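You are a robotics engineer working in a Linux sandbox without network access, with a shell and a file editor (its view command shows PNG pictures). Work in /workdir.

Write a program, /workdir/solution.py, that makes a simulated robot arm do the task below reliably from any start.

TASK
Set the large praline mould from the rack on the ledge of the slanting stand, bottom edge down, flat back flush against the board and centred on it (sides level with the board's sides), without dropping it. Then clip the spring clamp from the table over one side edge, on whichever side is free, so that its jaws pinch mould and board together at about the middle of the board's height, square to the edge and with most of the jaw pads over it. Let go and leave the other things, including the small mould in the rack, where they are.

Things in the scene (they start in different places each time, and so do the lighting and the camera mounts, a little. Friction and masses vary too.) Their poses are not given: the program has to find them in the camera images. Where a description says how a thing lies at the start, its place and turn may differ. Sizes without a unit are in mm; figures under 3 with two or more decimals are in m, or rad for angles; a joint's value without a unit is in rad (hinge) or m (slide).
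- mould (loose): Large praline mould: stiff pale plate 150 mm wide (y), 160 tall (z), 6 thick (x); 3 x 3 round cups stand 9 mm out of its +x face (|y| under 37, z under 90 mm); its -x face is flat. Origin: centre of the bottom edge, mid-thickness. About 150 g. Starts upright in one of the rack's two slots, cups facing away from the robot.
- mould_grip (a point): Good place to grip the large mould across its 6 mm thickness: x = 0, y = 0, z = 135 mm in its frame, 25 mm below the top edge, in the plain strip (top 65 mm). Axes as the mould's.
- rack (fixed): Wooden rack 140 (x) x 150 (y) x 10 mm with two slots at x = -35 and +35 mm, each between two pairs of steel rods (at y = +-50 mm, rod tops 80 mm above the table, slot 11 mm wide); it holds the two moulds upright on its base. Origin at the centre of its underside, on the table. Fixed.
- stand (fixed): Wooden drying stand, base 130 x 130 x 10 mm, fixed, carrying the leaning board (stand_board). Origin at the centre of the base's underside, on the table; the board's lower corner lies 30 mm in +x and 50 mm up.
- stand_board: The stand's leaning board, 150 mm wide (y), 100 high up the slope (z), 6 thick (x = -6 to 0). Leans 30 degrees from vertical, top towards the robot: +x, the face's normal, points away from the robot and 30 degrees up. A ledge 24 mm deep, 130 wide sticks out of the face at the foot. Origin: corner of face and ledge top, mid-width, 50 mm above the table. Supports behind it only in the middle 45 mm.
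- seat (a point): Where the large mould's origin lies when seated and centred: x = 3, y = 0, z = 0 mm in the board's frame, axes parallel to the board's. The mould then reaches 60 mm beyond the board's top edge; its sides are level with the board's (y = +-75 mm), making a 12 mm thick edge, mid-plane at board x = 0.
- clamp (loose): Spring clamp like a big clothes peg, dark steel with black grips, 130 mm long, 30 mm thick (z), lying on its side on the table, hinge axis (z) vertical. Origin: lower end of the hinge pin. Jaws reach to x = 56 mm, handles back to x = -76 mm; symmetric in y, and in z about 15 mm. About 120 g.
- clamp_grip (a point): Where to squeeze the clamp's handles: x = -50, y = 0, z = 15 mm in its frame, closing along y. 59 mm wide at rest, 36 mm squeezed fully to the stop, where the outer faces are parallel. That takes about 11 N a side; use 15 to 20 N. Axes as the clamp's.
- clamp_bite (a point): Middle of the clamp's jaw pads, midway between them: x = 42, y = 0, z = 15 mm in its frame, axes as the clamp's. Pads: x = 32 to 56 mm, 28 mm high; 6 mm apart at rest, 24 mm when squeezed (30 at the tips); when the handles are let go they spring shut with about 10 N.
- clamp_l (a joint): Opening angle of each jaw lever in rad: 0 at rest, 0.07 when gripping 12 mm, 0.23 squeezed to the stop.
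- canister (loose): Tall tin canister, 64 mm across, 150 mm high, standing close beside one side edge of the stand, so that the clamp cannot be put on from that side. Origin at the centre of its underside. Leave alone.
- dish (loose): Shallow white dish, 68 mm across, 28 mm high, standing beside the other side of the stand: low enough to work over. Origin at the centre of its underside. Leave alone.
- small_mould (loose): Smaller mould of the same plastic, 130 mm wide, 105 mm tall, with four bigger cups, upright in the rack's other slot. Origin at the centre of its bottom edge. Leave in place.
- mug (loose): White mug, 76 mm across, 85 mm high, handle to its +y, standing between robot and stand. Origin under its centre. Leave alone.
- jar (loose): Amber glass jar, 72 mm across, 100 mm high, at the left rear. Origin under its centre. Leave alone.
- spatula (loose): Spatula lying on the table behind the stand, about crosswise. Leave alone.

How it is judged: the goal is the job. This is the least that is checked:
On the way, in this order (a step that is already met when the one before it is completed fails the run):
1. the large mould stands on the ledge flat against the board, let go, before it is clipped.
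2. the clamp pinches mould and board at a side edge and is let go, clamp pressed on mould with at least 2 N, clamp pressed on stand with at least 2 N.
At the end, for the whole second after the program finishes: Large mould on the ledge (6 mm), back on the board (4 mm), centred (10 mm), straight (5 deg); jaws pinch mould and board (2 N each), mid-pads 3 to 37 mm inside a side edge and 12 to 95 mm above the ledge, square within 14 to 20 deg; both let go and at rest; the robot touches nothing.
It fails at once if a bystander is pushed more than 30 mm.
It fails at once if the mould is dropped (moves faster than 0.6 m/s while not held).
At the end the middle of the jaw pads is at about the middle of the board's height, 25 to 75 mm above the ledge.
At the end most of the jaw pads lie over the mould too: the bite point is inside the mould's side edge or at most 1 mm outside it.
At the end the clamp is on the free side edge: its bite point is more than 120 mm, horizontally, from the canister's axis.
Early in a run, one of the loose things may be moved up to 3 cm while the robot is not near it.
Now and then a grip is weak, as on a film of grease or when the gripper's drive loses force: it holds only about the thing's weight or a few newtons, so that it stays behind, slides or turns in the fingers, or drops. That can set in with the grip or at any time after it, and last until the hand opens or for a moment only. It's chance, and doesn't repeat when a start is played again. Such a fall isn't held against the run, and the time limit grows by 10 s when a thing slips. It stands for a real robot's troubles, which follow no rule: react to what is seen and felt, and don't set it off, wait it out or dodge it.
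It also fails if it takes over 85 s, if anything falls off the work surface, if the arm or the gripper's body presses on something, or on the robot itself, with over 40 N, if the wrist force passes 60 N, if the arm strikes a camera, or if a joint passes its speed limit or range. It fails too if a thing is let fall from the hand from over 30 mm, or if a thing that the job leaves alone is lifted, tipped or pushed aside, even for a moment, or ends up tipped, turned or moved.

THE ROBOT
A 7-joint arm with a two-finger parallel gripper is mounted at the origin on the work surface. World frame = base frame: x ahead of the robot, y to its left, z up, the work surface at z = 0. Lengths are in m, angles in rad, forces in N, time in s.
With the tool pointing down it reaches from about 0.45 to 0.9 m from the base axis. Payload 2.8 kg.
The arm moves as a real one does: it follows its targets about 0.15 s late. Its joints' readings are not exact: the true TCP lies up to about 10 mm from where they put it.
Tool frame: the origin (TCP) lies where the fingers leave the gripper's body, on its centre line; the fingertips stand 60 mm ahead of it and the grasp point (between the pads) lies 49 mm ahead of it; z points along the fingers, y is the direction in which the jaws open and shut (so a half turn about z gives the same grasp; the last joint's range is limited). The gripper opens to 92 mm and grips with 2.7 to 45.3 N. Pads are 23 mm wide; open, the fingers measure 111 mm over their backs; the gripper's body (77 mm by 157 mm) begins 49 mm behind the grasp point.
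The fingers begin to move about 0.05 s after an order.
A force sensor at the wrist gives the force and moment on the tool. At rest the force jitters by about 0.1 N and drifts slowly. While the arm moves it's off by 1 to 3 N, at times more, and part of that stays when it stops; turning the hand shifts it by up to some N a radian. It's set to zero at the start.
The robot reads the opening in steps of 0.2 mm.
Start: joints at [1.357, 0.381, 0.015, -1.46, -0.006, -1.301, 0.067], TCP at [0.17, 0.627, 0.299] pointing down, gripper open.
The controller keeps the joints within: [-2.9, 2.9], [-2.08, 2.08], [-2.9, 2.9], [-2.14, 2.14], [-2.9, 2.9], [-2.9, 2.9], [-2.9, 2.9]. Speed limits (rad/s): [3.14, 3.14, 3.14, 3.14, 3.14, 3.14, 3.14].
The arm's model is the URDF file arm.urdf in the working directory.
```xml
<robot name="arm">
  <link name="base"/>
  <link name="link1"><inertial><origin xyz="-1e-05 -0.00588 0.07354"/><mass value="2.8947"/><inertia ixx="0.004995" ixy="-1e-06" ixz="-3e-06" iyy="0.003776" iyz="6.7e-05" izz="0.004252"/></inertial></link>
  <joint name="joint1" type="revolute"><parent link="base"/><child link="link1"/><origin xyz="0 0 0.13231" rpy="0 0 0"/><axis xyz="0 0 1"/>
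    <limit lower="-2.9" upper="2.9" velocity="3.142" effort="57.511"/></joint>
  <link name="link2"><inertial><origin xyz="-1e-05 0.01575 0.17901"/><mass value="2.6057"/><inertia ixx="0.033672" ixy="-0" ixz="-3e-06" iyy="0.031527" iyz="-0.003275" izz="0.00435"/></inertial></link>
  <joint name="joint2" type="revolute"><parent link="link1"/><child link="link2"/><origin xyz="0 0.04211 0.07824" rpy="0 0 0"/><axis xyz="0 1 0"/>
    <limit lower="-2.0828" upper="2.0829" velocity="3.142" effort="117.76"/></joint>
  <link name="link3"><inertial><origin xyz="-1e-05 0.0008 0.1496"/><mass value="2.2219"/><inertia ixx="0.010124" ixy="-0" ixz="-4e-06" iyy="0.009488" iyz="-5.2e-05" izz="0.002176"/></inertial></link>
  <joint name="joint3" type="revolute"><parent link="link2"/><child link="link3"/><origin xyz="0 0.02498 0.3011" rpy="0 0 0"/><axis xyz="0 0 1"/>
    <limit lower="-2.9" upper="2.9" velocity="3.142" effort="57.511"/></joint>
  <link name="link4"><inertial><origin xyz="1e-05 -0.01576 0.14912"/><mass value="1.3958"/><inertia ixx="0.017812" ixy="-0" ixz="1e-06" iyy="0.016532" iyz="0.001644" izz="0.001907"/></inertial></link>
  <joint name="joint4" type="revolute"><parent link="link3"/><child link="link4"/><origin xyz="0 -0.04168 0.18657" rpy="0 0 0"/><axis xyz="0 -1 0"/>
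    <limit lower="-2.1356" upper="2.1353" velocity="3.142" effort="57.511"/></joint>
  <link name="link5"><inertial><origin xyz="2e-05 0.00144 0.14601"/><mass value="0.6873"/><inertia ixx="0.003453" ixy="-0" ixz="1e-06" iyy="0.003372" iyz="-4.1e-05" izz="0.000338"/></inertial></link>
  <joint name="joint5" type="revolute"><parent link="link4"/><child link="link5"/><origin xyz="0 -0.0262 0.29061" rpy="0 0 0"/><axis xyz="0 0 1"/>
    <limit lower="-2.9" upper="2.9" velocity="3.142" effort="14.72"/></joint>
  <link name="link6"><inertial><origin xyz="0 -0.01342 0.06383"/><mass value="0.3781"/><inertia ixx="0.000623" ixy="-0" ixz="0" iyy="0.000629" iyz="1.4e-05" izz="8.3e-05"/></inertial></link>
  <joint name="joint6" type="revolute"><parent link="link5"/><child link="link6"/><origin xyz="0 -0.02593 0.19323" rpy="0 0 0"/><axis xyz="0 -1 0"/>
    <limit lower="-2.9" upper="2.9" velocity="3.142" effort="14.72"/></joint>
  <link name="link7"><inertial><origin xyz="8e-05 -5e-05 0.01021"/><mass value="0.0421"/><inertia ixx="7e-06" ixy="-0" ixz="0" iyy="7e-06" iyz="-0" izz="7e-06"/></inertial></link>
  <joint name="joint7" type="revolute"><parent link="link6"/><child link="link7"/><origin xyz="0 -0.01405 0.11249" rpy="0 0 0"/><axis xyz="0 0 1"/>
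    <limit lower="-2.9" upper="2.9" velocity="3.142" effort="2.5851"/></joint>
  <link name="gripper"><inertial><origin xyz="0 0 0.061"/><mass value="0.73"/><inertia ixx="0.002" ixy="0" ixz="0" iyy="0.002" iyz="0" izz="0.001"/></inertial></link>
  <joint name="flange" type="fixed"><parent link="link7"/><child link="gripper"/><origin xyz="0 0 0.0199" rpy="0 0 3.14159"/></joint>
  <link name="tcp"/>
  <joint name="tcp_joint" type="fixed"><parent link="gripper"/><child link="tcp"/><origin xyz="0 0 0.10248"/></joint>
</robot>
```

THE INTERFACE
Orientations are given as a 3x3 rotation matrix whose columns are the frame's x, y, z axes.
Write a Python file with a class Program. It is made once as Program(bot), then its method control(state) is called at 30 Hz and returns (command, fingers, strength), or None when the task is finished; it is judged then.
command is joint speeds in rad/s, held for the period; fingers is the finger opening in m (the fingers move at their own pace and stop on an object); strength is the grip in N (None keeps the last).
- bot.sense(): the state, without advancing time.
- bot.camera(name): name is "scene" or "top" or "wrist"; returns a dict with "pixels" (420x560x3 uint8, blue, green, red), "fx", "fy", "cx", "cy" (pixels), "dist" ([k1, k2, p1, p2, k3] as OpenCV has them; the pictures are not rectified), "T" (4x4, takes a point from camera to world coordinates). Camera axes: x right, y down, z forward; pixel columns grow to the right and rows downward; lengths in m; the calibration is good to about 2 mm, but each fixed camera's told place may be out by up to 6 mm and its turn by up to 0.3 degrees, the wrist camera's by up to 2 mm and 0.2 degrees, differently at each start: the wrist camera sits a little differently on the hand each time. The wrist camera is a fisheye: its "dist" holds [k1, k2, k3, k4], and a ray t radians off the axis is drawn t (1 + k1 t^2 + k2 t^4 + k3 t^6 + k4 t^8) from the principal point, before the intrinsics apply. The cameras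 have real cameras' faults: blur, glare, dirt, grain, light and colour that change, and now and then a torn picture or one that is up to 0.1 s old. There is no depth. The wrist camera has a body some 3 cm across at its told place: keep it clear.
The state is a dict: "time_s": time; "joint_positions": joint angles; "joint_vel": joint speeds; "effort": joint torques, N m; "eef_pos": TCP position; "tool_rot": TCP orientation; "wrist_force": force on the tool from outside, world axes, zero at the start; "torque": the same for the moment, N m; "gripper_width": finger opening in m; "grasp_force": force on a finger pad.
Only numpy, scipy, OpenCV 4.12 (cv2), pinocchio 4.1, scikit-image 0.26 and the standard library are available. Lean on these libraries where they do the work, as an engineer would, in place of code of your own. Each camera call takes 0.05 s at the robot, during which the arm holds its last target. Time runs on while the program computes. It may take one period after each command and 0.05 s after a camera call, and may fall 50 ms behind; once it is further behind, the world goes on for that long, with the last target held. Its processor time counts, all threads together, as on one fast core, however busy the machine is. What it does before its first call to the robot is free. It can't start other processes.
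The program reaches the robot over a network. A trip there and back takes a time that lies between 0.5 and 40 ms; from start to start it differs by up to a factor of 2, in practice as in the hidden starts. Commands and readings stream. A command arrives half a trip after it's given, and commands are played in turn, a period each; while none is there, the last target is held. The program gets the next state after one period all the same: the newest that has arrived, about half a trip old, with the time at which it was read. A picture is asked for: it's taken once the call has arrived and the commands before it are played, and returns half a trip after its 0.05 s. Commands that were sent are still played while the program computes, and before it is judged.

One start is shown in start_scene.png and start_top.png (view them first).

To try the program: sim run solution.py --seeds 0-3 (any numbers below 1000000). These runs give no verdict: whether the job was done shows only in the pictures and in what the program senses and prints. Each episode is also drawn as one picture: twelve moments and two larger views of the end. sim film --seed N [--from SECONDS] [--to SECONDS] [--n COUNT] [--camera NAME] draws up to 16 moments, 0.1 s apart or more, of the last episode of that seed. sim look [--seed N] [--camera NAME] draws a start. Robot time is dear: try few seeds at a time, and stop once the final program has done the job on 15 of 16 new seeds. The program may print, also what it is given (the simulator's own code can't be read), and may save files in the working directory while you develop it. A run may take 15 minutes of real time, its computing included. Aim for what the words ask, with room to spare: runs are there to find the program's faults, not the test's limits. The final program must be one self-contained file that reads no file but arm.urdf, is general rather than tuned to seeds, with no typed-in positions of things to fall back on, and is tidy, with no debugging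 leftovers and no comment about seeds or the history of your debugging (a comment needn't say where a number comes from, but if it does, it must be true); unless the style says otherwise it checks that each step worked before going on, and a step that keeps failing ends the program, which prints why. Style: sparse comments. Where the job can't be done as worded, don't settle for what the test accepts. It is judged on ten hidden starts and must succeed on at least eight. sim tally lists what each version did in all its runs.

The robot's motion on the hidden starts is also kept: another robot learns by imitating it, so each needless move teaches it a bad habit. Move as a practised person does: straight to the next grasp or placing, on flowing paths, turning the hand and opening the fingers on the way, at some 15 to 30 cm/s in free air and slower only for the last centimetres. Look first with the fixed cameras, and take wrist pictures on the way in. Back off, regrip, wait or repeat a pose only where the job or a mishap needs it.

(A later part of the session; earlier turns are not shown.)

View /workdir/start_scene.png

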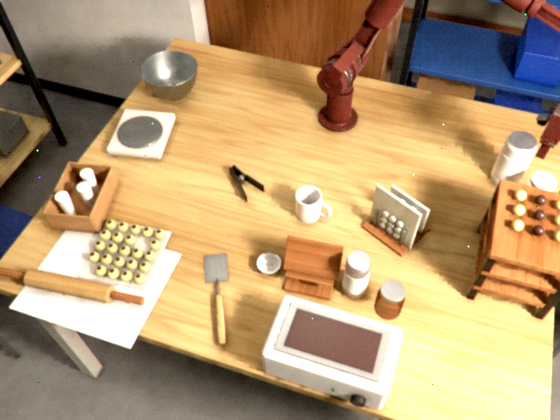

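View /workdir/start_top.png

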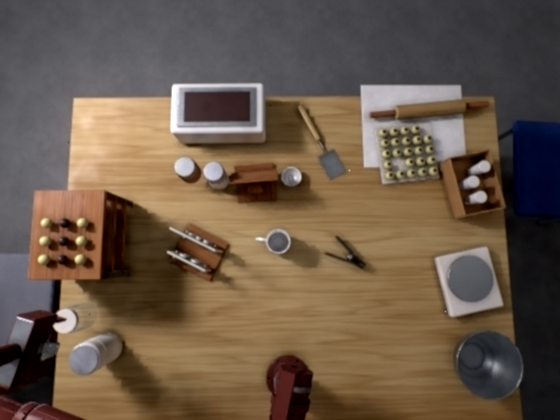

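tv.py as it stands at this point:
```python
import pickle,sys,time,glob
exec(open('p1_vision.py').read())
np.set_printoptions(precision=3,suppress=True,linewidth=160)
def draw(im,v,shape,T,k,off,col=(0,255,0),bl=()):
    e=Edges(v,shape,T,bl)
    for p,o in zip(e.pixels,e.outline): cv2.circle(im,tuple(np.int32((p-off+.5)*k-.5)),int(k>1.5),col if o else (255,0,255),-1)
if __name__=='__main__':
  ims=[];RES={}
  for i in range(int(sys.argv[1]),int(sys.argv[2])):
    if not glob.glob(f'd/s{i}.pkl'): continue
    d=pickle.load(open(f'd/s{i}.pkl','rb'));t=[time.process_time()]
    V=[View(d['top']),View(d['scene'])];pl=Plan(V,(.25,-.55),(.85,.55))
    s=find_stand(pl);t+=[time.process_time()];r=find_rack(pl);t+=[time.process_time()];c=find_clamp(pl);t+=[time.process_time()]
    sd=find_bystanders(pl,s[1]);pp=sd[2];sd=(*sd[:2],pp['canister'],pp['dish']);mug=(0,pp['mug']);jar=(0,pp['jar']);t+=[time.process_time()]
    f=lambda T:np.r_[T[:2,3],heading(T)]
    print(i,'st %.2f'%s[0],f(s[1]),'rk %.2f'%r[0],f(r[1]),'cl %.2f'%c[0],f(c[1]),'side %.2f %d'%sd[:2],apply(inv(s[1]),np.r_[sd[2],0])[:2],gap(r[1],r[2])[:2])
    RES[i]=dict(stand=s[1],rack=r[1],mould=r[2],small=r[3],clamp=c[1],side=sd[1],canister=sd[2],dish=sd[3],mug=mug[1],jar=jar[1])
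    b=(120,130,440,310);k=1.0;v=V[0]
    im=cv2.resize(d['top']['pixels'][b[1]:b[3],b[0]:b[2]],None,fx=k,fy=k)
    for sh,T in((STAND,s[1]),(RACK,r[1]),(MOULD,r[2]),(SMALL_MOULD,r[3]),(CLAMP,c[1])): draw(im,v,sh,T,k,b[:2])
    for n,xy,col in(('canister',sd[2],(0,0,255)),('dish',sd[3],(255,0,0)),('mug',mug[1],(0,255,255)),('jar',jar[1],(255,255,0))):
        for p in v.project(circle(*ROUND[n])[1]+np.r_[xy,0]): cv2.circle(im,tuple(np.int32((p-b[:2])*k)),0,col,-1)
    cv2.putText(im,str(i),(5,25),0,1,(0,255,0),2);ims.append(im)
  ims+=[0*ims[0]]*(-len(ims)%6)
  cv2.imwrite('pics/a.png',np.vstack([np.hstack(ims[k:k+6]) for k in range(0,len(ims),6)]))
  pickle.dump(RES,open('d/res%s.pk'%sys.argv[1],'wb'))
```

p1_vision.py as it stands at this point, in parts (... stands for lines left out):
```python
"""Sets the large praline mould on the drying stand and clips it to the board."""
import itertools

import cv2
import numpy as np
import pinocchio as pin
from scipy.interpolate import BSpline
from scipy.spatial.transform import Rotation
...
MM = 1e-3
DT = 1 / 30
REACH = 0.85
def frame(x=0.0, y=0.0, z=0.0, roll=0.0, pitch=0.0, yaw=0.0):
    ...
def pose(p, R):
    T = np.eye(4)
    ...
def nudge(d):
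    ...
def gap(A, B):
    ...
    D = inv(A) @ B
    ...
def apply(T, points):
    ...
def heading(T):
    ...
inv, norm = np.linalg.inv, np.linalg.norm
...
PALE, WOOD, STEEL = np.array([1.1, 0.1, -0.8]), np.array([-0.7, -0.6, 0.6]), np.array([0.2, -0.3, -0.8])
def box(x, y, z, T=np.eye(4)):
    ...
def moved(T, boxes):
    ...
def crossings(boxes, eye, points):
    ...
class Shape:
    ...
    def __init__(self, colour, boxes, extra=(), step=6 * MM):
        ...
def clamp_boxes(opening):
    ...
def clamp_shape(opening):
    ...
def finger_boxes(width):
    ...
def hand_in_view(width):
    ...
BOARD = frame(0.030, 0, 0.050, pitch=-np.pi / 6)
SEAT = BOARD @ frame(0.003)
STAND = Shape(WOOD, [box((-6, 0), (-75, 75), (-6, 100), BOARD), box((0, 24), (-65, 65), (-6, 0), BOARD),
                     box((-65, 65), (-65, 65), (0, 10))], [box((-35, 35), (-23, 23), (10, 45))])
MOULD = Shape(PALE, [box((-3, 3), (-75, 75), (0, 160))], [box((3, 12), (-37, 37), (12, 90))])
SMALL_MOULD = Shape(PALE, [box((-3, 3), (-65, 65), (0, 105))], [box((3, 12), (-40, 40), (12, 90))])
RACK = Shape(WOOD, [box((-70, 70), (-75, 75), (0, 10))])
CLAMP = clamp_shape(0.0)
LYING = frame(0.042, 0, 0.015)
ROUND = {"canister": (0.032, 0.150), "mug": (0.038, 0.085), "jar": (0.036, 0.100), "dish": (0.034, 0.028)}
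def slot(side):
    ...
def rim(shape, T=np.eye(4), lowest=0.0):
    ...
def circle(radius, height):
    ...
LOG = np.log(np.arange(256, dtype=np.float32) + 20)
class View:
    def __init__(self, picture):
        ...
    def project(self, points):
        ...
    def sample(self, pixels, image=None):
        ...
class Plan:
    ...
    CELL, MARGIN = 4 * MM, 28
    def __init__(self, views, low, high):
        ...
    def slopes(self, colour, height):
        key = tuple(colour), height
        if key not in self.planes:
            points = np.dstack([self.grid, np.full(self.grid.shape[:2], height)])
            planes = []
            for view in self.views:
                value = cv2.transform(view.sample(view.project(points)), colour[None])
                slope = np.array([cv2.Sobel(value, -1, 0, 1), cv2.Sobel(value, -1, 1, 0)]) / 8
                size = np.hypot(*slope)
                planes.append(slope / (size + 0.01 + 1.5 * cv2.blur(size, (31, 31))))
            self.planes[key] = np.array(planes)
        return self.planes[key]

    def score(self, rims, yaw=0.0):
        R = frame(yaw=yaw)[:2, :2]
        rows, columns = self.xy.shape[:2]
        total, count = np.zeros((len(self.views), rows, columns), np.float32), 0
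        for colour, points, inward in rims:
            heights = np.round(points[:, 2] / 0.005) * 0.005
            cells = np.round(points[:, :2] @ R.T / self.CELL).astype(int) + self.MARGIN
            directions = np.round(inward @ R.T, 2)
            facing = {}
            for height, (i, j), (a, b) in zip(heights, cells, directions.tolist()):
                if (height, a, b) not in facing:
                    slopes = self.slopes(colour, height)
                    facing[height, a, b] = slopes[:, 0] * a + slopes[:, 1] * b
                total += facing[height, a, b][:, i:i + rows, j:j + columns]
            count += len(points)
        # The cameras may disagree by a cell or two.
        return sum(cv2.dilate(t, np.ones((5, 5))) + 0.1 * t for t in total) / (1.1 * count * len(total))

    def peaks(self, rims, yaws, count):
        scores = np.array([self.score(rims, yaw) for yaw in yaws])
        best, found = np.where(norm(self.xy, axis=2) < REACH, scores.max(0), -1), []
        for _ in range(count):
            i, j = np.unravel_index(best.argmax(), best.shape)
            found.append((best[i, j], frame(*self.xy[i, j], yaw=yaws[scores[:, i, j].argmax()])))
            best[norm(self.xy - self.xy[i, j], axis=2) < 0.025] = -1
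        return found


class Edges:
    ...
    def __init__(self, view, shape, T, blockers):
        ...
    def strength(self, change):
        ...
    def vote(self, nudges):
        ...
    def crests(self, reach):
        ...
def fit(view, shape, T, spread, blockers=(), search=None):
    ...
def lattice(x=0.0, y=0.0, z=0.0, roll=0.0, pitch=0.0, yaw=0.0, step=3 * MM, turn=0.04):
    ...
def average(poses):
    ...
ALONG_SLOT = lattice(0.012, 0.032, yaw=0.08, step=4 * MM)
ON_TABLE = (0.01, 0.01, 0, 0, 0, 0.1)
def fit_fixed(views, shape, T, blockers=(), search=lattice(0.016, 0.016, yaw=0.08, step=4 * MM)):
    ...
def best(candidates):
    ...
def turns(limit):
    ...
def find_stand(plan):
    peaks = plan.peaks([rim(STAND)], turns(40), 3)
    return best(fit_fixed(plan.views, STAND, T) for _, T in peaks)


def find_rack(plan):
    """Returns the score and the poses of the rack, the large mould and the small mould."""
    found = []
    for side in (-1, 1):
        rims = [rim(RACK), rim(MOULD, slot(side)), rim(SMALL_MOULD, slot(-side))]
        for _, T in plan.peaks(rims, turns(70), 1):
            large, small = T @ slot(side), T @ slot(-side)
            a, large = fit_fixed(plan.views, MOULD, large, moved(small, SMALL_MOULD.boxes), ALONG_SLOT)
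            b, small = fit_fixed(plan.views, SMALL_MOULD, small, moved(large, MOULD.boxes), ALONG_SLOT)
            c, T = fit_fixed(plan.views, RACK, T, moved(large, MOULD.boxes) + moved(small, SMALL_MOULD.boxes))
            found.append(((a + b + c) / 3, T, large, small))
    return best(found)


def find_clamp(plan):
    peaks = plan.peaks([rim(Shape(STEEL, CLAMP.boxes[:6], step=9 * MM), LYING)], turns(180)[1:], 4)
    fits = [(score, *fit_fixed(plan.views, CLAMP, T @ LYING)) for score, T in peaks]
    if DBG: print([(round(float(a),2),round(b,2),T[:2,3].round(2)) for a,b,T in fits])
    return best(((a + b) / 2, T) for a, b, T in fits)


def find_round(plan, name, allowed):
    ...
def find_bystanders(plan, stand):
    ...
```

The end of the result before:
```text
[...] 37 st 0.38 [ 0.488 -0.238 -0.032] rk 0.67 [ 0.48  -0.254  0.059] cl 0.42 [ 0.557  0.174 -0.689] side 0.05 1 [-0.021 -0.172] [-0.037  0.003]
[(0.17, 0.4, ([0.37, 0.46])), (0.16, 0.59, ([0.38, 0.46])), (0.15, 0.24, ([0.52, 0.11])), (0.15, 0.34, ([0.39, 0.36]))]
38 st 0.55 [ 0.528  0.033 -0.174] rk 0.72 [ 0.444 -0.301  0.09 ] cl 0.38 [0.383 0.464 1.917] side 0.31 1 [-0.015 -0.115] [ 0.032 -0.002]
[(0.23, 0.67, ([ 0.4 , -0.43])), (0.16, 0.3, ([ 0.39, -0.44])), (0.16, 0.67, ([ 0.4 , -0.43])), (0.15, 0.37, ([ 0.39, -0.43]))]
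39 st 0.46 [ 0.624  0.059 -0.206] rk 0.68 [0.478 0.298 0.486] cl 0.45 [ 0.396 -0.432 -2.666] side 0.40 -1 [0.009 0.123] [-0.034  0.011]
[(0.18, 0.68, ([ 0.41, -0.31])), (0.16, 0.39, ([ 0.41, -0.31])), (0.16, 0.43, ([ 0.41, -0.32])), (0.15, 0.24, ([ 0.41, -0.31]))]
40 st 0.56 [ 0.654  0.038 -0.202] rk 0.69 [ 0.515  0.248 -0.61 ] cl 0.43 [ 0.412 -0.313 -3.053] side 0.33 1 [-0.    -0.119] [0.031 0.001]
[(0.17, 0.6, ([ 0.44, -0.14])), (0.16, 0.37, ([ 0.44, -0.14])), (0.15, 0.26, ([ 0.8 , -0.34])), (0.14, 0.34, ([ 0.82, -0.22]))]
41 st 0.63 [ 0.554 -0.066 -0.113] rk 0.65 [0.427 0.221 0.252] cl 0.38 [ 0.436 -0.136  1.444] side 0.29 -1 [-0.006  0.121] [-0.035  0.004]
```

```bash
cd /workdir; export OMP_NUM_THREADS=1 OPENBLAS_NUM_THREADS=1
python3 - <<'E'
s=open('p1_vision.py').read()
s=s.replace('''                size = np.hypot(*slope)
                planes.append(slope / (size + 0.01 + 1.5 * cv2.blur(size, (31, 31))))
''','''                size = np.hypot(*slope)
                unlike_table = np.clip((value - np.median(value[::4, ::4])) / 0.5, -1, 1)
                planes.append([*slope / (size + 0.025 + 0.5 * cv2.blur(size, (31, 31))), unlike_table])
''').replace("slopes[:, 0] * a + slopes[:, 1] * b","slopes[:, 0] * a + slopes[:, 1] * b + slopes[:, 2] * 0.15")
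s=s.replace("axis=2) < 0.025]","axis=2) < 0.04]").replace("plan.peaks(rims, turns(70), 1)","plan.peaks(rims, turns(70), 2)").replace("turns(180)[1:], 4)","turns(180)[1:], 6)")
s=s.replace("    return best(fit_fixed(plan.views, STAND","    if DBG: print('S',[(round(float(a),2),T[:2,3].round(2)) for a,T in peaks],end=' ')\n    return best(fit_fixed(plan.views, STAND")
s=s.replace("[(round(float(a),2),round(b,2),T[:2,3].round(2)) for a,b,T in fits])","[(round(float(a),2),round(b,2)) for a,b,T in fits],end=' ')")
open('p1_vision.py','w').write(s)
E
python3 tv.py 0 42 | sed -E 's/array//g; s/\(\[[^]]*\]\)//g; s/[(),]//g; s/0\././g; s/  +/ /g' | cut -c1-200
```

```text
S [.41 .35 .34 ] [.31 .44 .31 .36 .3 .21 .29 .36 .29 .38 .29 .29] 0 st .59 [ .61 -.086 -.209] rk .64 [ .419 -.2 -.151] cl .38 [.558 .3 .064] side .52 1 [-.007 -.12 ] [-.032 .003]
S [.59 .43 .41 ] [.38 .61 .29 .33 .29 .34 .28 .3 .28 .27 .28 .36] 1 st .58 [ .62 -.021 .214] rk .68 [ .531 -.249 -.146] cl .50 [ .481 .21 -2.749] side .47 1 [ .016 -.123] [ .039 -.004]
S [.48 .42 .42 ] [.37 .55 .33 .38 .32 .36 .31 .36 .3 .31 .29 .35] 2 st .58 [ .516 .022 -.157] rk .69 [ .414 -.272 -.337] cl .46 [ .377 .23 -2.95 ] side .36 -1 [.002 .126] [-.035 -.005]
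S [.47 .37 .37 ] [.43 .59 .35 .46 .32 .34 .32 .35 .31 .26 .31 .4] 3 st .63 [.566 .069 .045] rk .71 [ .409 -.243 -.262] cl .51 [.493 .313 .7 ] side .33 -1 [.022 .124] [.033 .001]
S [.43 .41 .38 ] [.41 .68 .31 .37 .3 .33 .29 .21 .29 .34 .29 .33] 4 st .55 [ .626 -.002 -.165] rk .66 [ .515 -.232 -.235] cl .55 [ .573 .232 -1.359] side .55 -1 [.02 .125] [-.036 .008]
S [.46 .34 .32 ] [.36 .51 .32 .31 .32 .4 .32 .38 .3 .27 .3 .27] 5 st .63 [ .606 -.103 -.218] rk .66 [ .442 -.237 -.302] cl .44 [.625 .208 .095] side .34 -1 [.006 .121] [ .033 -.003]
S [.42 .37 .34 ] [.44 .65 .31 .32 .31 .42 .31 .36 .31 .33 .3 .38] 6 st .64 [ .59 .054 -.197] rk .68 [ .455 -.229 -.114] cl .55 [ .428 .384 -2.618] side .49 -1 [.008 .12 ] [-.038 .008]
S [.4 .39 .39 ] [.42 .62 .32 .38 .31 .31 .31 .35 .3 .25 .3 .28] 7 st .57 [ .604 .136 -.127] rk .73 [ .505 -.223 .216] cl .52 [ .476 .177 -1.291] side .38 1 [-.007 -.115] [-.035 .003]
S [.45 .37 .34 ] [.41 .66 .3 .37 .3 .35 .29 .32 .29 .41 .29 .17] 8 st .67 [.654 .015 .122] rk .67 [ .494 .248 -.198] cl .53 [ .495 -.244 .879] side .45 -1 [-.013 .125] [-.038 .007]
S [.44 .37 .36 ] [.38 .56 .3 .4 .3 .18 .3 .26 .3 .35 .29 .2] 9 st .62 [ .559 -.005 .103] rk .67 [ .44 -.295 -.254] cl .47 [.435 .289 1.593] side .43 -1 [. .128] [-.035 -.004]
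S [.39 .36 .31 ] [.38 .64 .31 .36 .31 .34 .31 .25 .3 .38 .29 .32] 10 st .60 [ .614 .103 -.177] rk .66 [.435 .399 .643] cl .51 [ .403 -.449 -.621] side .61 -1 [-.001 .12 ] [.035 .003]
S [.42 .34 .32 ] [.36 .55 .3 .37 .3 .31 .3 .3 .29 .33 .28 .27] 11 st .66 [ .565 -.047 -.195] rk .58 [ .434 .37 -.518] cl .46 [ .432 -.199 .603] side .48 -1 [-.011 .121] [-.038 -.001]
S [.39 .36 .32 ] [.37 .6 .31 .32 .3 .36 .3 .35 .3 .41 .29 .35] 12 st .49 [ .604 -.024 -.105] rk .71 [ .417 -.196 -.158] cl .49 [.477 .381 .885] side .48 -1 [.029 .126] [-.036 -.003]
S [.46 .37 .34 ] [.39 .56 .3 .22 .3 .35 .3 .18 .3 .17 .29 .28] 13 st .67 [ .616 -.01 -.139] rk .70 [ .445 -.346 .164] cl .47 [ .468 .19 -1.1 ] side .57 -1 [.004 .126] [.034 .001]
S [.44 .37 .37 ] [.42 .61 .31 .41 .3 .23 .3 .27 .3 .21 .29 .2] 14 st .61 [ .642 .052 -.007] rk .70 [ .531 .281 -.266] cl .52 [ .592 -.293 -.722] side .51 1 [-.011 -.118] [ .033 -.016]
S [.4 .37 .34 ] [.45 .67 .31 .39 .31 .35 .3 .36 .3 .34 .29 .23] 15 st .55 [ .621 .01 -.122] rk .65 [ .553 .308 -.228] cl .56 [ .396 -.31 .562] side .56 -1 [.001 .125] [-.032 -.006]
S [.42 .34 .32 ] [.29 .18 .29 .64 .28 .34 .28 .15 .27 .16 .27 .34] 16 st .55 [ .558 -.077 -.074] rk .69 [ .411 -.253 -.063] cl .46 [.466 .325 2.032] side .16 -1 [-.006 .123] [-.036 .004]
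S [.43 .38 .33 ] [.34 .63 .32 .39 .32 .32 .3 .36 .29 .26 .29 .26] 17 st .60 [.656 .023 .073] rk .72 [.583 .327 .388] cl .49 [ .53 -.284 -.124] side .49 -1 [.015 .119] [.037 .003]
S [.37 .35 .34 ] [.36 .63 .33 .38 .31 .26 .29 .34 .29 .3 .28 .29] 18 st .55 [ .589 -.049 -.186] rk .68 [ .405 .2 -.35 ] cl .49 [ .57 -.311 -.078] side .49 1 [-.011 -.113] [-.037 .009]
S [.39 .36 .34 ] [.39 .62 .31 .34 .31 .29 .3 .38 .3 .36 .29 .29] 19 st .59 [ .521 .059 -.206] rk .69 [.376 .372 .133] cl .50 [ .429 -.316 -2.199] side .53 -1 [-.017 .126] [.032 .007]
S [.44 .37 .36 ] [.36 .53 .31 .37 .3 .35 .29 .31 .29 .3 .29 .4] 20 st .57 [ .594 .051 -.139] rk .66 [ .486 -.258 -.041] cl .44 [.536 .407 .976] side .66 -1 [.011 .126] [-.037 .006]
S [.4 .35 .33 ] [.41 .63 .3 .23 .3 .32 .3 .28 .29 .26 .29 .24] 21 st .48 [ .658 .046 -.164] rk .66 [ .431 .365 -.527] cl .52 [ .519 -.149 1.817] side .55 -1 [.012 .124] [.032 .008]
S [.43 .32 .31 ] [.46 .62 .33 .39 .32 .39 .3 .21 .3 .26 .3 .21] 22 st .61 [ .666 .078 -.162] rk .60 [ .384 .22 -.252] cl .54 [ .48 -.191 1.236] side .68 -1 [-.012 .123] [.034 .001]
S [.41 .37 .37 ] [.43 .59 .32 .38 .31 .4 .3 .31 .3 .24 .29 .36] 23 st .55 [ .591 .072 -.22 ] rk .63 [ .472 -.402 -.341] cl .51 [.385 .339 2.838] side .52 1 [-.017 -.112] [-.037 -.004]
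S [.4 .35 .34 ] [.34 .58 .33 .37 .32 .35 .31 .36 .31 .34 .3 .28] 24 st .56 [ .613 -.063 -.035] rk .72 [ .356 -.278 -.284] cl .46 [ .437 .126 -1.622] side .45 -1 [.008 .117] [-.037 -.005]
S [.44 .35 .35 ] [.39 .63 .3 .41 .3 .19 .3 .38 .3 .33 .29 .2] 25 st .62 [ .61 .104 -.026] rk .75 [.419 .315 .197] cl .51 [ .564 -.249 .744] side .61 -1 [.021 .126] [-.035 .003]
S [.43 .38 .33 ] [.42 .6 .32 .36 .3 .21 .3 .41 .29 .35 .29 .33] 26 st .64 [ .671 -.016 -.105] rk .70 [ .47 -.349 .199] cl .51 [ .385 .187 -1.901] side .54 -1 [-.002 .126] [ .032 -.003]
S [.43 .38 .38 ] [.38 .65 .3 .32 .29 .35 .29 .2 .29 .18 .28 .32] 27 st .49 [ .613 .021 -.192] rk .68 [ .467 .225 -.156] cl .51 [ .458 -.289 .403] side .50 1 [ .008 -.12 ] [-.036 .009]
S [.43 .33 .33 ] [.37 .58 .31 .41 .3 .41 .3 .29 .29 .25 .28 .33] 28 st .56 [ .578 .139 -.228] rk .68 [ .472 -.185 .377] cl .47 [ .369 .27 -2.499] side .39 1 [ .01 -.118] [.034 .002]
S [.4 .33 .32 ] [.42 .63 .31 .35 .29 .31 .29 .16 .29 .27 .28 .18] 29 st .57 [ .565 -.075 -.117] rk .67 [.482 .28 .217] cl .52 [ .528 -.324 1.217] side .49 -1 [.023 .121] [.037 .003]
S [.43 .37 .36 ] [.44 .62 .31 .3 .3 .37 .3 .24 .3 .26 .3 .32] 30 st .47 [ .648 -.061 .055] rk .69 [ .468 .302 -.299] cl .53 [ .361 -.385 -2.247] side .55 1 [-.013 -.125] [ .032 -.01 ]
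S [.46 .38 .37 ] [.4 .61 .33 .41 .31 .39 .31 .32 .3 .3 .3 .28] 31 st .65 [ .599 .037 -.114] rk .63 [ .413 .246 -.457] cl .51 [ .462 -.481 -1.511] side .64 -1 [.001 .122] [-.037 . ]
S [.47 .37 .37 ] [.43 .64 .31 .4 .3 .23 .3 .31 .3 .32 .29 .38] 32 st .59 [ .558 -.109 -.136] rk .62 [ .557 .214 -.721] cl .54 [ .418 -.381 -2.671] side .46 -1 [.011 .122] [.03 .005]
S [.46 .4 .36 ] [.39 .54 .33 .44 .32 .35 .31 .3 .31 .38 .31 .37] 33 st .59 [ .519 .115 -.183] rk .70 [ .493 -.225 .361] cl .47 [ .475 .388 -2.877] side .42 1 [-.016 -.118] [-.037 -.002]
S [.42 .37 .33 ] [.42 .61 .3 .4 .3 .35 .3 .31 .3 .34 .29 .32] 34 st .64 [.545 .019 .136] rk .64 [ .498 .32 -.423] cl .51 [ .392 -.332 -2.147] side .49 -1 [-.002 .125] [-.038 -.004]
S [.39 .35 .33 ] [.4 .6 .31 .19 .3 .25 .3 .28 .29 .36 .28 .32] 35 st .53 [.572 .104 .163] rk .65 [.387 .293 .454] cl .50 [ .452 -.201 2.484] side .33 -1 [-.006 .124] [-.035 -.011]
S [.44 .37 .37 ] [.35 .55 .3 .27 .29 .17 .29 .37 .29 .26 .29 .3] 36 st .65 [ .598 -.094 -.038] rk .67 [ .453 -.269 .158] cl .45 [.506 .32 .158] side .48 1 [-.007 -.116] [ .033 -.002]
S [.4 .37 .36 ] [.43 .61 .31 .37 .3 .35 .3 .31 .3 .39 .3 .3] 37 st .60 [.642 .022 .09 ] rk .67 [ .48 -.254 .059] cl .52 [ .557 .174 -.689] side .45 -1 [.003 .124] [-.037 .003]
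S [.39 .33 .32 ] [.35 .59 .34 .4 .32 .27 .31 .25 .29 .33 .29 .34] 38 st .55 [ .528 .033 -.174] rk .72 [ .444 -.301 .09 ] cl .47 [.383 .464 1.918] side .42 1 [-.015 -.115] [ .032 -.002]
S [.35 .3 .3 ] [.43 .67 .31 .38 .3 .32 .29 .23 .28 .2 .28 .43] 39 st .45 [ .624 .059 -.207] rk .68 [.478 .298 .486] cl .55 [ .396 -.432 -2.666] side .56 -1 [.009 .123] [-.034 .011]
S [.44 .36 .32 ] [.36 .68 .3 .38 .3 .36 .3 .31 .29 .29 .29 .33] 40 st .56 [ .654 .038 -.202] rk .69 [ .515 .248 -.61 ] cl .52 [ .412 -.313 -3.053] side .47 1 [-. -.119] [.031 .001]
S [.42 .35 .34 ] [.34 .59 .32 .34 .31 .34 .29 .4 .29 .31 .29 .34] 41 st .63 [ .554 -.066 -.113] rk .65 [.427 .221 .252] cl .46 [ .436 -.135 1.445] side .48 -1 [-.006 .121] [-.035 .004]
```

```bash
cd /workdir; python3 -c "
import pickle,numpy as np
np.set_printoptions(precision=1,suppress=True,linewidth=150)
P,L=pickle.load(open('d/ex1.pkl','rb'))
N=np.array([1.357, 0.381, 0.015, -1.46, -0.006, -1.301, 0.067]);q0=L[0][0]
for i in range(14,len(L)-1):
    if (L[i][0]==L[i-13][0]).all() and (L[i+1][0]!=L[i][0]).any(): print(i,(L[i][0]-L[i][1]['joint_positions'])*1e3,L[i][1]['wrist_force'],L[i][1]['torque']*1e3)
for i in range(0,45,4): print(i,(L[i][0]-L[i][1]['joint_positions'])*1e3)
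"
```

```text
44 [-2.9  2.3  1.  -2.5  2.5  0.3  1.6] [ 0.1  0.3 -0. ] [ 8.1 -2.2  2.7]
119 [-1.4  2.9  3.2 -2.7  2.5  2.7  0.8] [ 1.1 -1.2 -0.1] [-58.9 -44.8  -9.6]
164 [-1.3  3.   2.3 -2.8  2.8  2.6  1.1] [ 1.1 -1.3 -0. ] [-66.3 -44.3 -14.9]
209 [-1.2  3.   2.3 -2.8  2.9  2.6  1.1] [ 0.9 -1.1  0.1] [-52.5 -43.5  -4.3]
269 [-2.   2.   2.3 -1.8  2.8  2.4  1.8] [-0.6  0.1  0.2] [ 4.  23.5 -4.4]
329 [-4.2  2.4 -0.9 -2.5  2.9  2.2  1.1] [-0.9  0.  -0.1] [12.8 28.  -3. ]
389 [ 0.1  2.7  3.2 -2.9  2.8  2.9  0.4] [-0.7  0.3  0.3] [ 54.2 295.5  -2.6]
449 [-4.7  3.1  0.9 -2.7  2.8  2.6  1.1] [ 0.3 -0.3 -0.3] [ 50.1 278.3   0.8]
539 [-0.7  2.8  2.5 -2.7  2.8  2.6  2.2] [-0.5 -3.2  0.4] [-63.7 295.1 -75.2]
614 [-0.7  2.9  2.6 -2.   3.1  1.5  1. ] [ 1.2 -1.3  0.3] [-67.4 -49.2 -14. ]
689 [-1.3  2.3  3.4 -3.3  2.5  3.7  1.2] [-0.3 -0.1  0.1] [-13.2   6.7   4.2]
0 [-0.5 -0.6 -0.1 -0.1  0.  -0.5 -0.6]
4 [-12.  -13.9  -1.3  -1.9   0.2 -11.6 -12.8]
8 [-32.  -32.6  -3.8  -5.3   0.9 -25.6 -28.5]
12 [-42.4 -44.   -3.5  -9.2   2.5 -36.1 -40.5]
16 [-46.2 -48.5  -2.8 -10.1   3.2 -41.  -46.2]
20 [-43.8 -46.4  -2.1  -9.7   3.8 -39.9 -44.7]
24 [-33.  -37.3  -1.2  -8.4   4.2 -32.4 -35.8]
28 [-19.3 -21.    3.   -6.2   4.5 -16.  -20.7]
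32 [-5.5 -3.4  3.7 -3.8  3.7 -0.4 -4.5]
36 [-1.6  1.7  1.7 -2.8  3.2  3.2  0.5]
40 [-5.3  2.2  0.6 -2.5  2.6  0.1  1.5]
44 [-2.9  2.3  1.  -2.5  2.5  0.3  1.6]
```

```bash
cd /workdir; export OMP_NUM_THREADS=1 OPENBLAS_NUM_THREADS=1
sed -i '/DBG/d; s/turns(40), 3)/turns(40), 5)/; /^from scipy/d; s/^import itertools/import collections\nimport itertools/' p1_vision.py
cat > p2_plan.py <<'E'

# ---------------------------------------------------------------- arm and planning

HOME = np.array([1.357, 0.381, 0.015, -1.46, -0.006, -1.301, 0.067])
LIMITS = np.array([2.9, 2.08, 2.9, 2.14, 2.9, 2.9, 2.9]) - 0.02
DOWN = frame(roll=np.pi)
GRASP_DEPTH = 0.049
CAMERA_AT = np.array([0.085, 0.007, -0.083])
# The bench's far left is furnished: the hand stays out of it below this height.
KEEP_OUT = box((300, 900), (505, 900), (0, 260))


def coordinates(T, twist_near=0.0):
    """A tool pose as position, swing from straight down, and twist about the tool."""
    axis = np.cross([0, 0, -1], T[:3, 2])
    swing = axis * np.arctan2(norm(axis), -T[2, 2]) / (norm(axis) + 1e-12)
    twist = heading(pin.exp3(-swing) @ T[:3, :3])
    return np.r_[T[:3, 3], swing[:2], twist_near + (twist - twist_near + np.pi) % (2 * np.pi) - np.pi]


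def tool_pose(c):
    return nudge([*c[:5], 0]) @ frame(yaw=c[5]) @ DOWN


def grasp(x, y, z, yaw, lean):
    """The tool gripping a point from above, its camera towards `yaw` and its body leaning the other way."""
    return frame(x, y, z, pitch=-lean, yaw=yaw) @ DOWN @ frame(z=-GRASP_DEPTH)


class Arm:
    def __init__(self):
        self.model = pin.buildModelFromUrdf("arm.urdf")
        self.data, self.tcp = self.model.createData(), self.model.getFrameId("tcp")

    def forward(self, q):
        pin.framesForwardKinematics(self.model, self.data, q)
        return self.data.oMf[self.tcp].homogeneous.copy()

    def step(self, q, T, swivel, pull, limits=LIMITS):
        """A joint step towards the pose that draws joint 3 towards `swivel` and respects the joint ranges."""
        J = pin.computeFrameJacobian(self.model, self.data, q, self.tcp, pin.LOCAL)
        error = gap(self.forward(q), T)
        dq, free = np.zeros(7), np.ones(7, bool)
        for _ in range(3):
            Jf = J * free
            inverse = Jf.T @ inv(Jf @ Jf.T + 2e-5 * np.eye(6))
            idle = (np.eye(7) - inverse @ Jf)[:, 2] * free
            dq = dq * ~free
            dq += inverse @ (error - J @ dq)
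            dq += idle / max(idle[2], 0.15) * np.clip(swivel - q[2], -pull, pull) * free[2]
            beyond = np.abs(q + dq) > limits + 1e-9
            if not beyond.any():
                break
            dq, free = np.clip(q + dq, -limits, limits) - q, free & ~beyond
        return dq

    def solve(self, T, swivel):
        """Joints for a pose, found with the elbow's and the last joint's ranges lifted, and their margin to those."""
        q = np.array([np.arctan2(T[1, 3], T[0, 3]) - swivel * 0.8, 0.2, swivel, -1.8, 0, -1.0, 0])
        q[6] = heading(inv(self.forward(q)) @ T)
        for _ in range(25):
            dq = self.step(q, T, swivel, 0.3, np.full(7, 9.0))
            q += dq * min(1.0, 0.4 / (np.abs(dq).max() + 1e-9))
            if np.abs(dq).max() < 3e-3:
                break
        q[6] = (q[6] + np.pi) % (2 * np.pi) - np.pi
        missed = norm(gap(self.forward(q), T)) > 2e-3
        return q, -1.0 if missed else float((LIMITS - np.abs(q) - [0, 0, 0, 0, 0, 0, 0.08]).min())

    def posture(self, poses, swivel):
        """The elbow swivel nearest the present one that reaches all the poses, and its margin."""
        tried = []
        for s in sorted((swivel, -1.2, -0.8, -0.4, 0.0, 0.5, 1.0), key=lambda s: abs(s - swivel)):
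            tried.append((min(self.solve(T, s)[1] for T in poses), s))
            if tried[-1][0] > 0.05:
                break
        return best(tried)


def wrist_room(T):
    """How far the wrist stays outside the smallest sphere that the folded elbow allows it."""
    return norm(apply(T, np.array([0, 0, -0.235])) - [0, 0, 0.21]) - 0.432


def skin(boxes, step=0.02):
    points = []
    for C, half in boxes:
        grid = np.stack(np.meshgrid(*[np.linspace(-1, 1, 2 + int(2 * h / step)) for h in half]), -1).reshape(-1, 3)
        points.append(apply(C, grid[np.abs(grid).max(1) == 1] * half))
    return np.concatenate(points)


BODY = skin([box((-39, 39), (-79, 79), (-70, 0)), box((-40, 40), (-40, 40), (-240, -100)),
             (frame(*CAMERA_AT), np.full(3, 0.016))], 0.028)


class Obstacles:
    def __init__(self, boxes, places):
        self.frames = inv(np.array([C for C, _ in boxes]))
        self.half = np.array([h for _, h in boxes])
        self.rounds = np.array([[*p, *ROUND[name]] for name, p in places.items()])

    def clearance(self, points):
        d = np.abs(points @ self.frames[:, :3, :3].transpose(0, 2, 1) + self.frames[:, None, :3, 3]) - self.half[:, None]
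        boxes = norm(np.maximum(d, 0), axis=2) + np.minimum(d.max(2), 0)
        aside = norm(points[:, None, :2] - self.rounds[:, :2], axis=2) - self.rounds[:, 2]
        above = points[:, 2:] - self.rounds[:, 3]
        rounds = np.hypot(np.maximum(aside, 0), np.maximum(above, 0)) + np.minimum(np.maximum(aside, above), 0)
        return min(boxes.min(), rounds.min())

    def swept(self, points, poses):
        return self.clearance(np.concatenate([apply(T, points) for T in poses]))


def shortfall(room, wanted):
    return max(0.0, 1 - room / wanted) ** 2

E
cat > tp.py <<'E'
import pickle,time
exec(open('p1_vision.py').read()+open('p2_plan.py').read())
np.set_printoptions(precision=2,suppress=True,linewidth=200)
R=pickle.load(open('d/res0.pk','rb'));A=Arm()
for i,r in R.items():
    pl={k:r[k] for k in ROUND};S=r['stand'];side=r['side']
    base=moved(r['small'],SMALL_MOULD.boxes)+[box((-45,45),(-55,55),(0,80),r['rack']),KEEP_OUT]+moved(S,STAND.boxes)
    O=Obstacles(base,pl);O2=Obstacles(base+moved(S@SEAT,MOULD.boxes),pl);O3=Obstacles(base[:4],pl)
    out='%2d '%i
    for lean in (0,.25,.5,.7):
        res=[]
        for s in(1,-1):
            G=grasp(0,-s*lean*.057,.137,s*np.pi/2,lean);a=r['mould']@G;b=S@SEAT@G
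            res.append((A.posture([b,a,S@SEAT@frame(.02,0,.16)@G],0),O.swept(BODY,[a,b]),wrist_room(b),s))
        x=max(res,key=lambda x:min(x[0][0],.05)+min(x[1],.02))
        if x[0][0]>.02: break
    out+='M lean %.2f s %2d marg %.2f sw %.1f clr %.3f room %.3f |'%(lean,x[3],*x[0],x[1],x[2])
    hand=np.r_[BODY,skin(finger_boxes(.08))]
    for lean in (0,.2,.4,.6):
        G=grasp(-.092,0,.002,0,lean);a=r['clamp']@G;B=S@BOARD@frame(0,side*.058,.053,yaw=-side*np.pi/2);b=B@G;b2=B@frame(-.045,0,.035)@G
        cl=apply(inv(G),skin(clamp_boxes(.23)))
        out+=' [%.2f %.2f %3d %3d %3d]'%(A.posture([a],x[0][1])[0],A.posture([b,b2],x[0][1])[0],O2.swept(hand,[a])*1e3,O2.swept(hand,[b,b2])*1e3,O3.swept(cl,[b,b2])*1e3)
    print(out)
E
python3 tp.py
```

```text
 0 M lean 0.00 s  1 marg 0.06 sw -0.4 clr 0.073 room 0.053 | [0.27 0.16  78  11  45] [0.14 0.14 109  28  45] [0.10 0.31 131  31  45] [0.07 0.21 132  30  45]
 1 M lean 0.00 s  1 marg 0.07 sw 0.0 clr 0.078 room 0.063 | [0.08 0.13  53  11  45] [0.21 0.10  58  28  45] [0.19 0.11  40  35  45] [0.19 0.15  17  33  45]
 2 M lean 0.50 s -1 marg 0.09 sw -1.2 clr 0.052 room 0.039 | [0.10 0.00   3  11  27] [0.08 0.00   2  28  27] [0.07 -0.05   2  35  27] [0.07 -0.06   2  23  27]
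 3 M lean 0.00 s  1 marg 0.08 sw -1.2 clr 0.081 room 0.011 | [0.25 0.13  50  11  45] [0.12 0.12  56  28  45] [0.00 0.05  64  36  45] [-0.11 0.06  73  32  45]
 4 M lean 0.00 s  1 marg 0.08 sw -0.4 clr 0.081 room 0.064 | [0.51 0.14  -2   8   2] [0.54 0.20  -3   7   2] [0.59 0.16  -3   0   2] [0.57 0.14 -17  -5   2]
 5 M lean 0.00 s  1 marg 0.06 sw -0.4 clr 0.081 room 0.051 | [0.32 0.17  51  11  45] [0.18 0.15  48  13  45] [0.13 0.09  30   8  45] [0.07 0.12  10   8  45]
 6 M lean 0.00 s  1 marg 0.07 sw -0.8 clr 0.081 room 0.041 | [0.11 0.06 -13  11  17] [0.05 0.10 -24  22  17] [0.06 0.08 -34  19  17] [0.29 0.02 -49  10  17]
 7 M lean 0.00 s  1 marg 0.07 sw -0.4 clr 0.081 room 0.068 | [0.20 0.14  49   8  19] [0.22 0.33  56   6  19] [0.25 0.23  61   5  19] [0.29 0.18  40  -4  19]
 8 M lean 0.00 s  1 marg 0.11 sw 0.0 clr 0.081 room 0.088 | [0.17 0.26 195  11  45] [0.19 0.22 210  28  45] [0.21 0.08 221  32  45] [0.24 0.17 232  31  45]
 9 M lean 0.00 s  1 marg 0.07 sw -1.2 clr 0.081 room 0.003 | [0.22 0.13  15  11  45] [0.18 0.08   0   8  45] [0.15 0.09  -3   0  45] [0.13 0.17  -3  -2  45]
10 M lean 0.00 s -1 marg 0.08 sw -0.4 clr 0.004 room 0.071 | [0.18 0.09 281  11  45] [0.06 0.07 277  19  45] [0.06 0.12 273  20  45] [-0.06 0.03 270  22  45]
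11 M lean 0.00 s  1 marg 0.07 sw -1.2 clr 0.026 room 0.010 | [0.11 0.10  77  11  45] [0.08 0.10  87  28  45] [0.06 0.05  97  34  45] [0.05 0.04 109  32  45]
12 M lean 0.00 s  1 marg 0.10 sw -0.8 clr 0.081 room 0.042 | [0.27 0.21 111  11  45] [0.15 0.16 123  26  45] [0.07 0.08 132  26  45] [-0.04 0.10 141  26  45]
13 M lean 0.00 s  1 marg 0.06 sw -0.4 clr 0.081 room 0.054 | [0.16 0.14 141  11  45] [0.16 0.20 132  28  45] [0.17 0.12  81  32  45] [0.19 0.12  39  31  45]
14 M lean 0.00 s  1 marg 0.06 sw 0.0 clr 0.081 room 0.079 | [0.25 0.15  84  11  45] [0.10 0.20  84  13  45] [0.14 0.06  84   4  45] [0.08 0.25  84  -4  45]
15 M lean 0.00 s  1 marg 0.07 sw -0.4 clr 0.081 room 0.059 | [0.10 0.14 249  11  45] [0.11 0.20 264  28  45] [0.12 0.14 274  36  45] [0.13 0.13 286  34  45]
16 M lean 0.00 s  1 marg 0.08 sw -1.2 clr 0.081 room 0.006 | [0.42 0.12  50   0  45] [0.35 0.12  50   0  45] [0.24 0.11  50   0  45] [0.15 0.15  23   0  45]
17 M lean 0.00 s  1 marg 0.10 sw 0.0 clr 0.059 room 0.089 | [0.12 0.23 158  11  45] [0.08 0.27 168  28  45] [0.05 0.11 178  32  45] [-0.02 0.18 188  31  45]
18 M lean 0.00 s  1 marg 0.06 sw -0.8 clr 0.081 room 0.031 | [0.38 0.21  46  11  45] [0.27 0.24  50  28  45] [0.17 0.25  56  35  45] [0.08 0.17  64  33  45]
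19 M lean 0.25 s -1 marg 0.05 sw -1.2 clr 0.029 room 0.023 | [0.36 -0.05  95  11  45] [0.38 -0.01  84  16  45] [0.41 -0.05  74  16  45] [0.44 -0.10  60  16  45]
20 M lean 0.00 s  1 marg 0.07 sw -0.8 clr 0.081 room 0.040 | [0.43 0.10  85  11  25] [0.31 0.15  91  28  25] [0.20 0.09  91  28  25] [0.10 0.07  91  17  25]
21 M lean 0.00 s  1 marg 0.09 sw 0.0 clr 0.058 room 0.098 | [0.30 0.09  89  11  45] [0.41 0.16 101  28  45] [0.33 0.21 112  36  45] [0.25 0.06 116  34  45]
22 M lean 0.00 s  1 marg 0.10 sw 0.0 clr 0.081 room 0.111 | [0.14 0.08 136  11  45] [0.20 0.15 164  28  45] [0.26 0.20 194  39  45] [0.32 0.08 202  36  45]
23 M lean 0.00 s  1 marg 0.08 sw -0.8 clr 0.081 room 0.047 | [0.10 0.32 106  11  34] [0.22 0.30  95  28  34] [0.11 0.20  84  32  34] [0.22 0.15  65  31  34]
24 M lean 0.00 s  1 marg 0.10 sw -0.8 clr 0.081 room 0.053 | [0.20 0.06  69  11  45] [0.25 0.05  99  28  45] [0.31 0.20 102  33  45] [0.38 0.11  89  32  45]
25 M lean 0.00 s  1 marg 0.06 sw -0.4 clr 0.081 room 0.059 | [0.37 0.10 215  11  45] [0.35 0.16 226  28  45] [0.35 0.06 238  33  45] [0.35 0.13 243  31  45]
26 M lean 0.00 s  1 marg 0.12 sw 0.0 clr 0.081 room 0.103 | [0.07 0.20 162  11  45] [0.09 0.27 130  28  45] [0.22 0.18  76  32  45] [0.17 0.05  32  30  45]
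27 M lean 0.00 s  1 marg 0.05 sw -0.4 clr 0.081 room 0.055 | [0.14 0.22 150  11  45] [0.11 0.07 158  28  45] [0.08 0.26 168  38  45] [0.07 0.19 178  38  45]
28 M lean 0.00 s  1 marg 0.10 sw -0.8 clr 0.081 room 0.057 | [0.11 0.38  56  11  -2] [0.07 0.23  47  15  -2] [0.29 0.16  39  17  -2] [0.27 0.13  30  -5  -2]
29 M lean 0.00 s  1 marg 0.09 sw -1.2 clr 0.081 room 0.011 | [0.24 0.10 134  11  45] [0.16 0.12 160  28  45] [0.11 0.11 166  32  45] [0.08 0.13 165  30  45]
30 M lean 0.00 s  1 marg 0.11 sw 0.0 clr 0.081 room 0.086 | [0.13 0.08 150  11  45] [0.12 0.08 136  28  45] [0.12 0.11 109  40  45] [0.14 0.26  70  38  45]
31 M lean 0.00 s  1 marg 0.08 sw -0.8 clr 0.081 room 0.042 | [0.47 0.14 238  11  45] [0.36 0.10 228  28  45] [0.26 0.13 210  32  45] [0.15 0.09 175  31  45]
32 M lean 0.00 s  1 marg 0.09 sw -1.2 clr 0.081 room 0.010 | [0.52 0.13  41  11  45] [0.59 0.13  30  28  45] [0.66 0.12  19  36  45] [0.71 0.15   7  34  45]
33 M lean 0.25 s -1 marg 0.10 sw -1.2 clr 0.070 room 0.042 | [0.08 0.28   6  11  45] [0.25 0.36   0  28  45] [0.20 0.46  -5  32  45] [0.18 0.41  -9  11  45]
34 M lean 0.00 s  1 marg 0.03 sw -1.2 clr 0.076 room -0.009 | [0.29 0.10 115  11  45] [0.29 0.07 104  28  45] [0.31 0.07  74  32  45] [0.33 0.14  27  31  45]
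35 M lean 0.00 s  1 marg 0.12 sw -1.2 clr 0.081 room 0.021 | [0.16 0.16 112  11  45] [0.11 0.09 127  19  45] [0.09 0.12 138  22  45] [0.07 0.06 150  27  45]
36 M lean 0.00 s  1 marg 0.07 sw -0.4 clr 0.046 room 0.044 | [0.19 0.06 115  11  45] [0.05 0.06 116  28  45] [0.08 0.17 118  36  45] [-0.01 0.17 120  34  45]
37 M lean 0.00 s  1 marg 0.07 sw 0.0 clr 0.081 room 0.077 | [0.17 0.21  38  11  45] [0.09 0.24  63  28  45] [0.09 0.08  91  31  45] [0.12 0.16 108  30  45]
38 M lean 0.25 s -1 marg 0.03 sw -1.2 clr 0.070 room 0.014 | [0.41 0.20  24  11  45] [0.37 0.26  47  28  45] [0.34 0.34  74  31  45] [0.31 0.44  88  30  45]
39 M lean 0.00 s  1 marg 0.09 sw -0.4 clr 0.081 room 0.072 | [0.45 0.05 243  11  45] [0.49 0.11 234  28  45] [0.55 0.13 221  36  45] [0.51 0.07 204  34  45]
40 M lean 0.00 s  1 marg 0.09 sw 0.0 clr 0.081 room 0.095 | [0.22 0.31 141  11  16] [0.11 0.13 128  28  16] [0.25 0.32 118  33  16] [0.20 0.24 112  28  16]
41 M lean 0.00 s  1 marg 0.05 sw -1.2 clr 0.081 room 0.000 | [0.10 0.11  38  11  45] [0.23 0.08  45  28  45] [0.08 0.08  44  38  45] [0.15 0.10  44  36  45]
```

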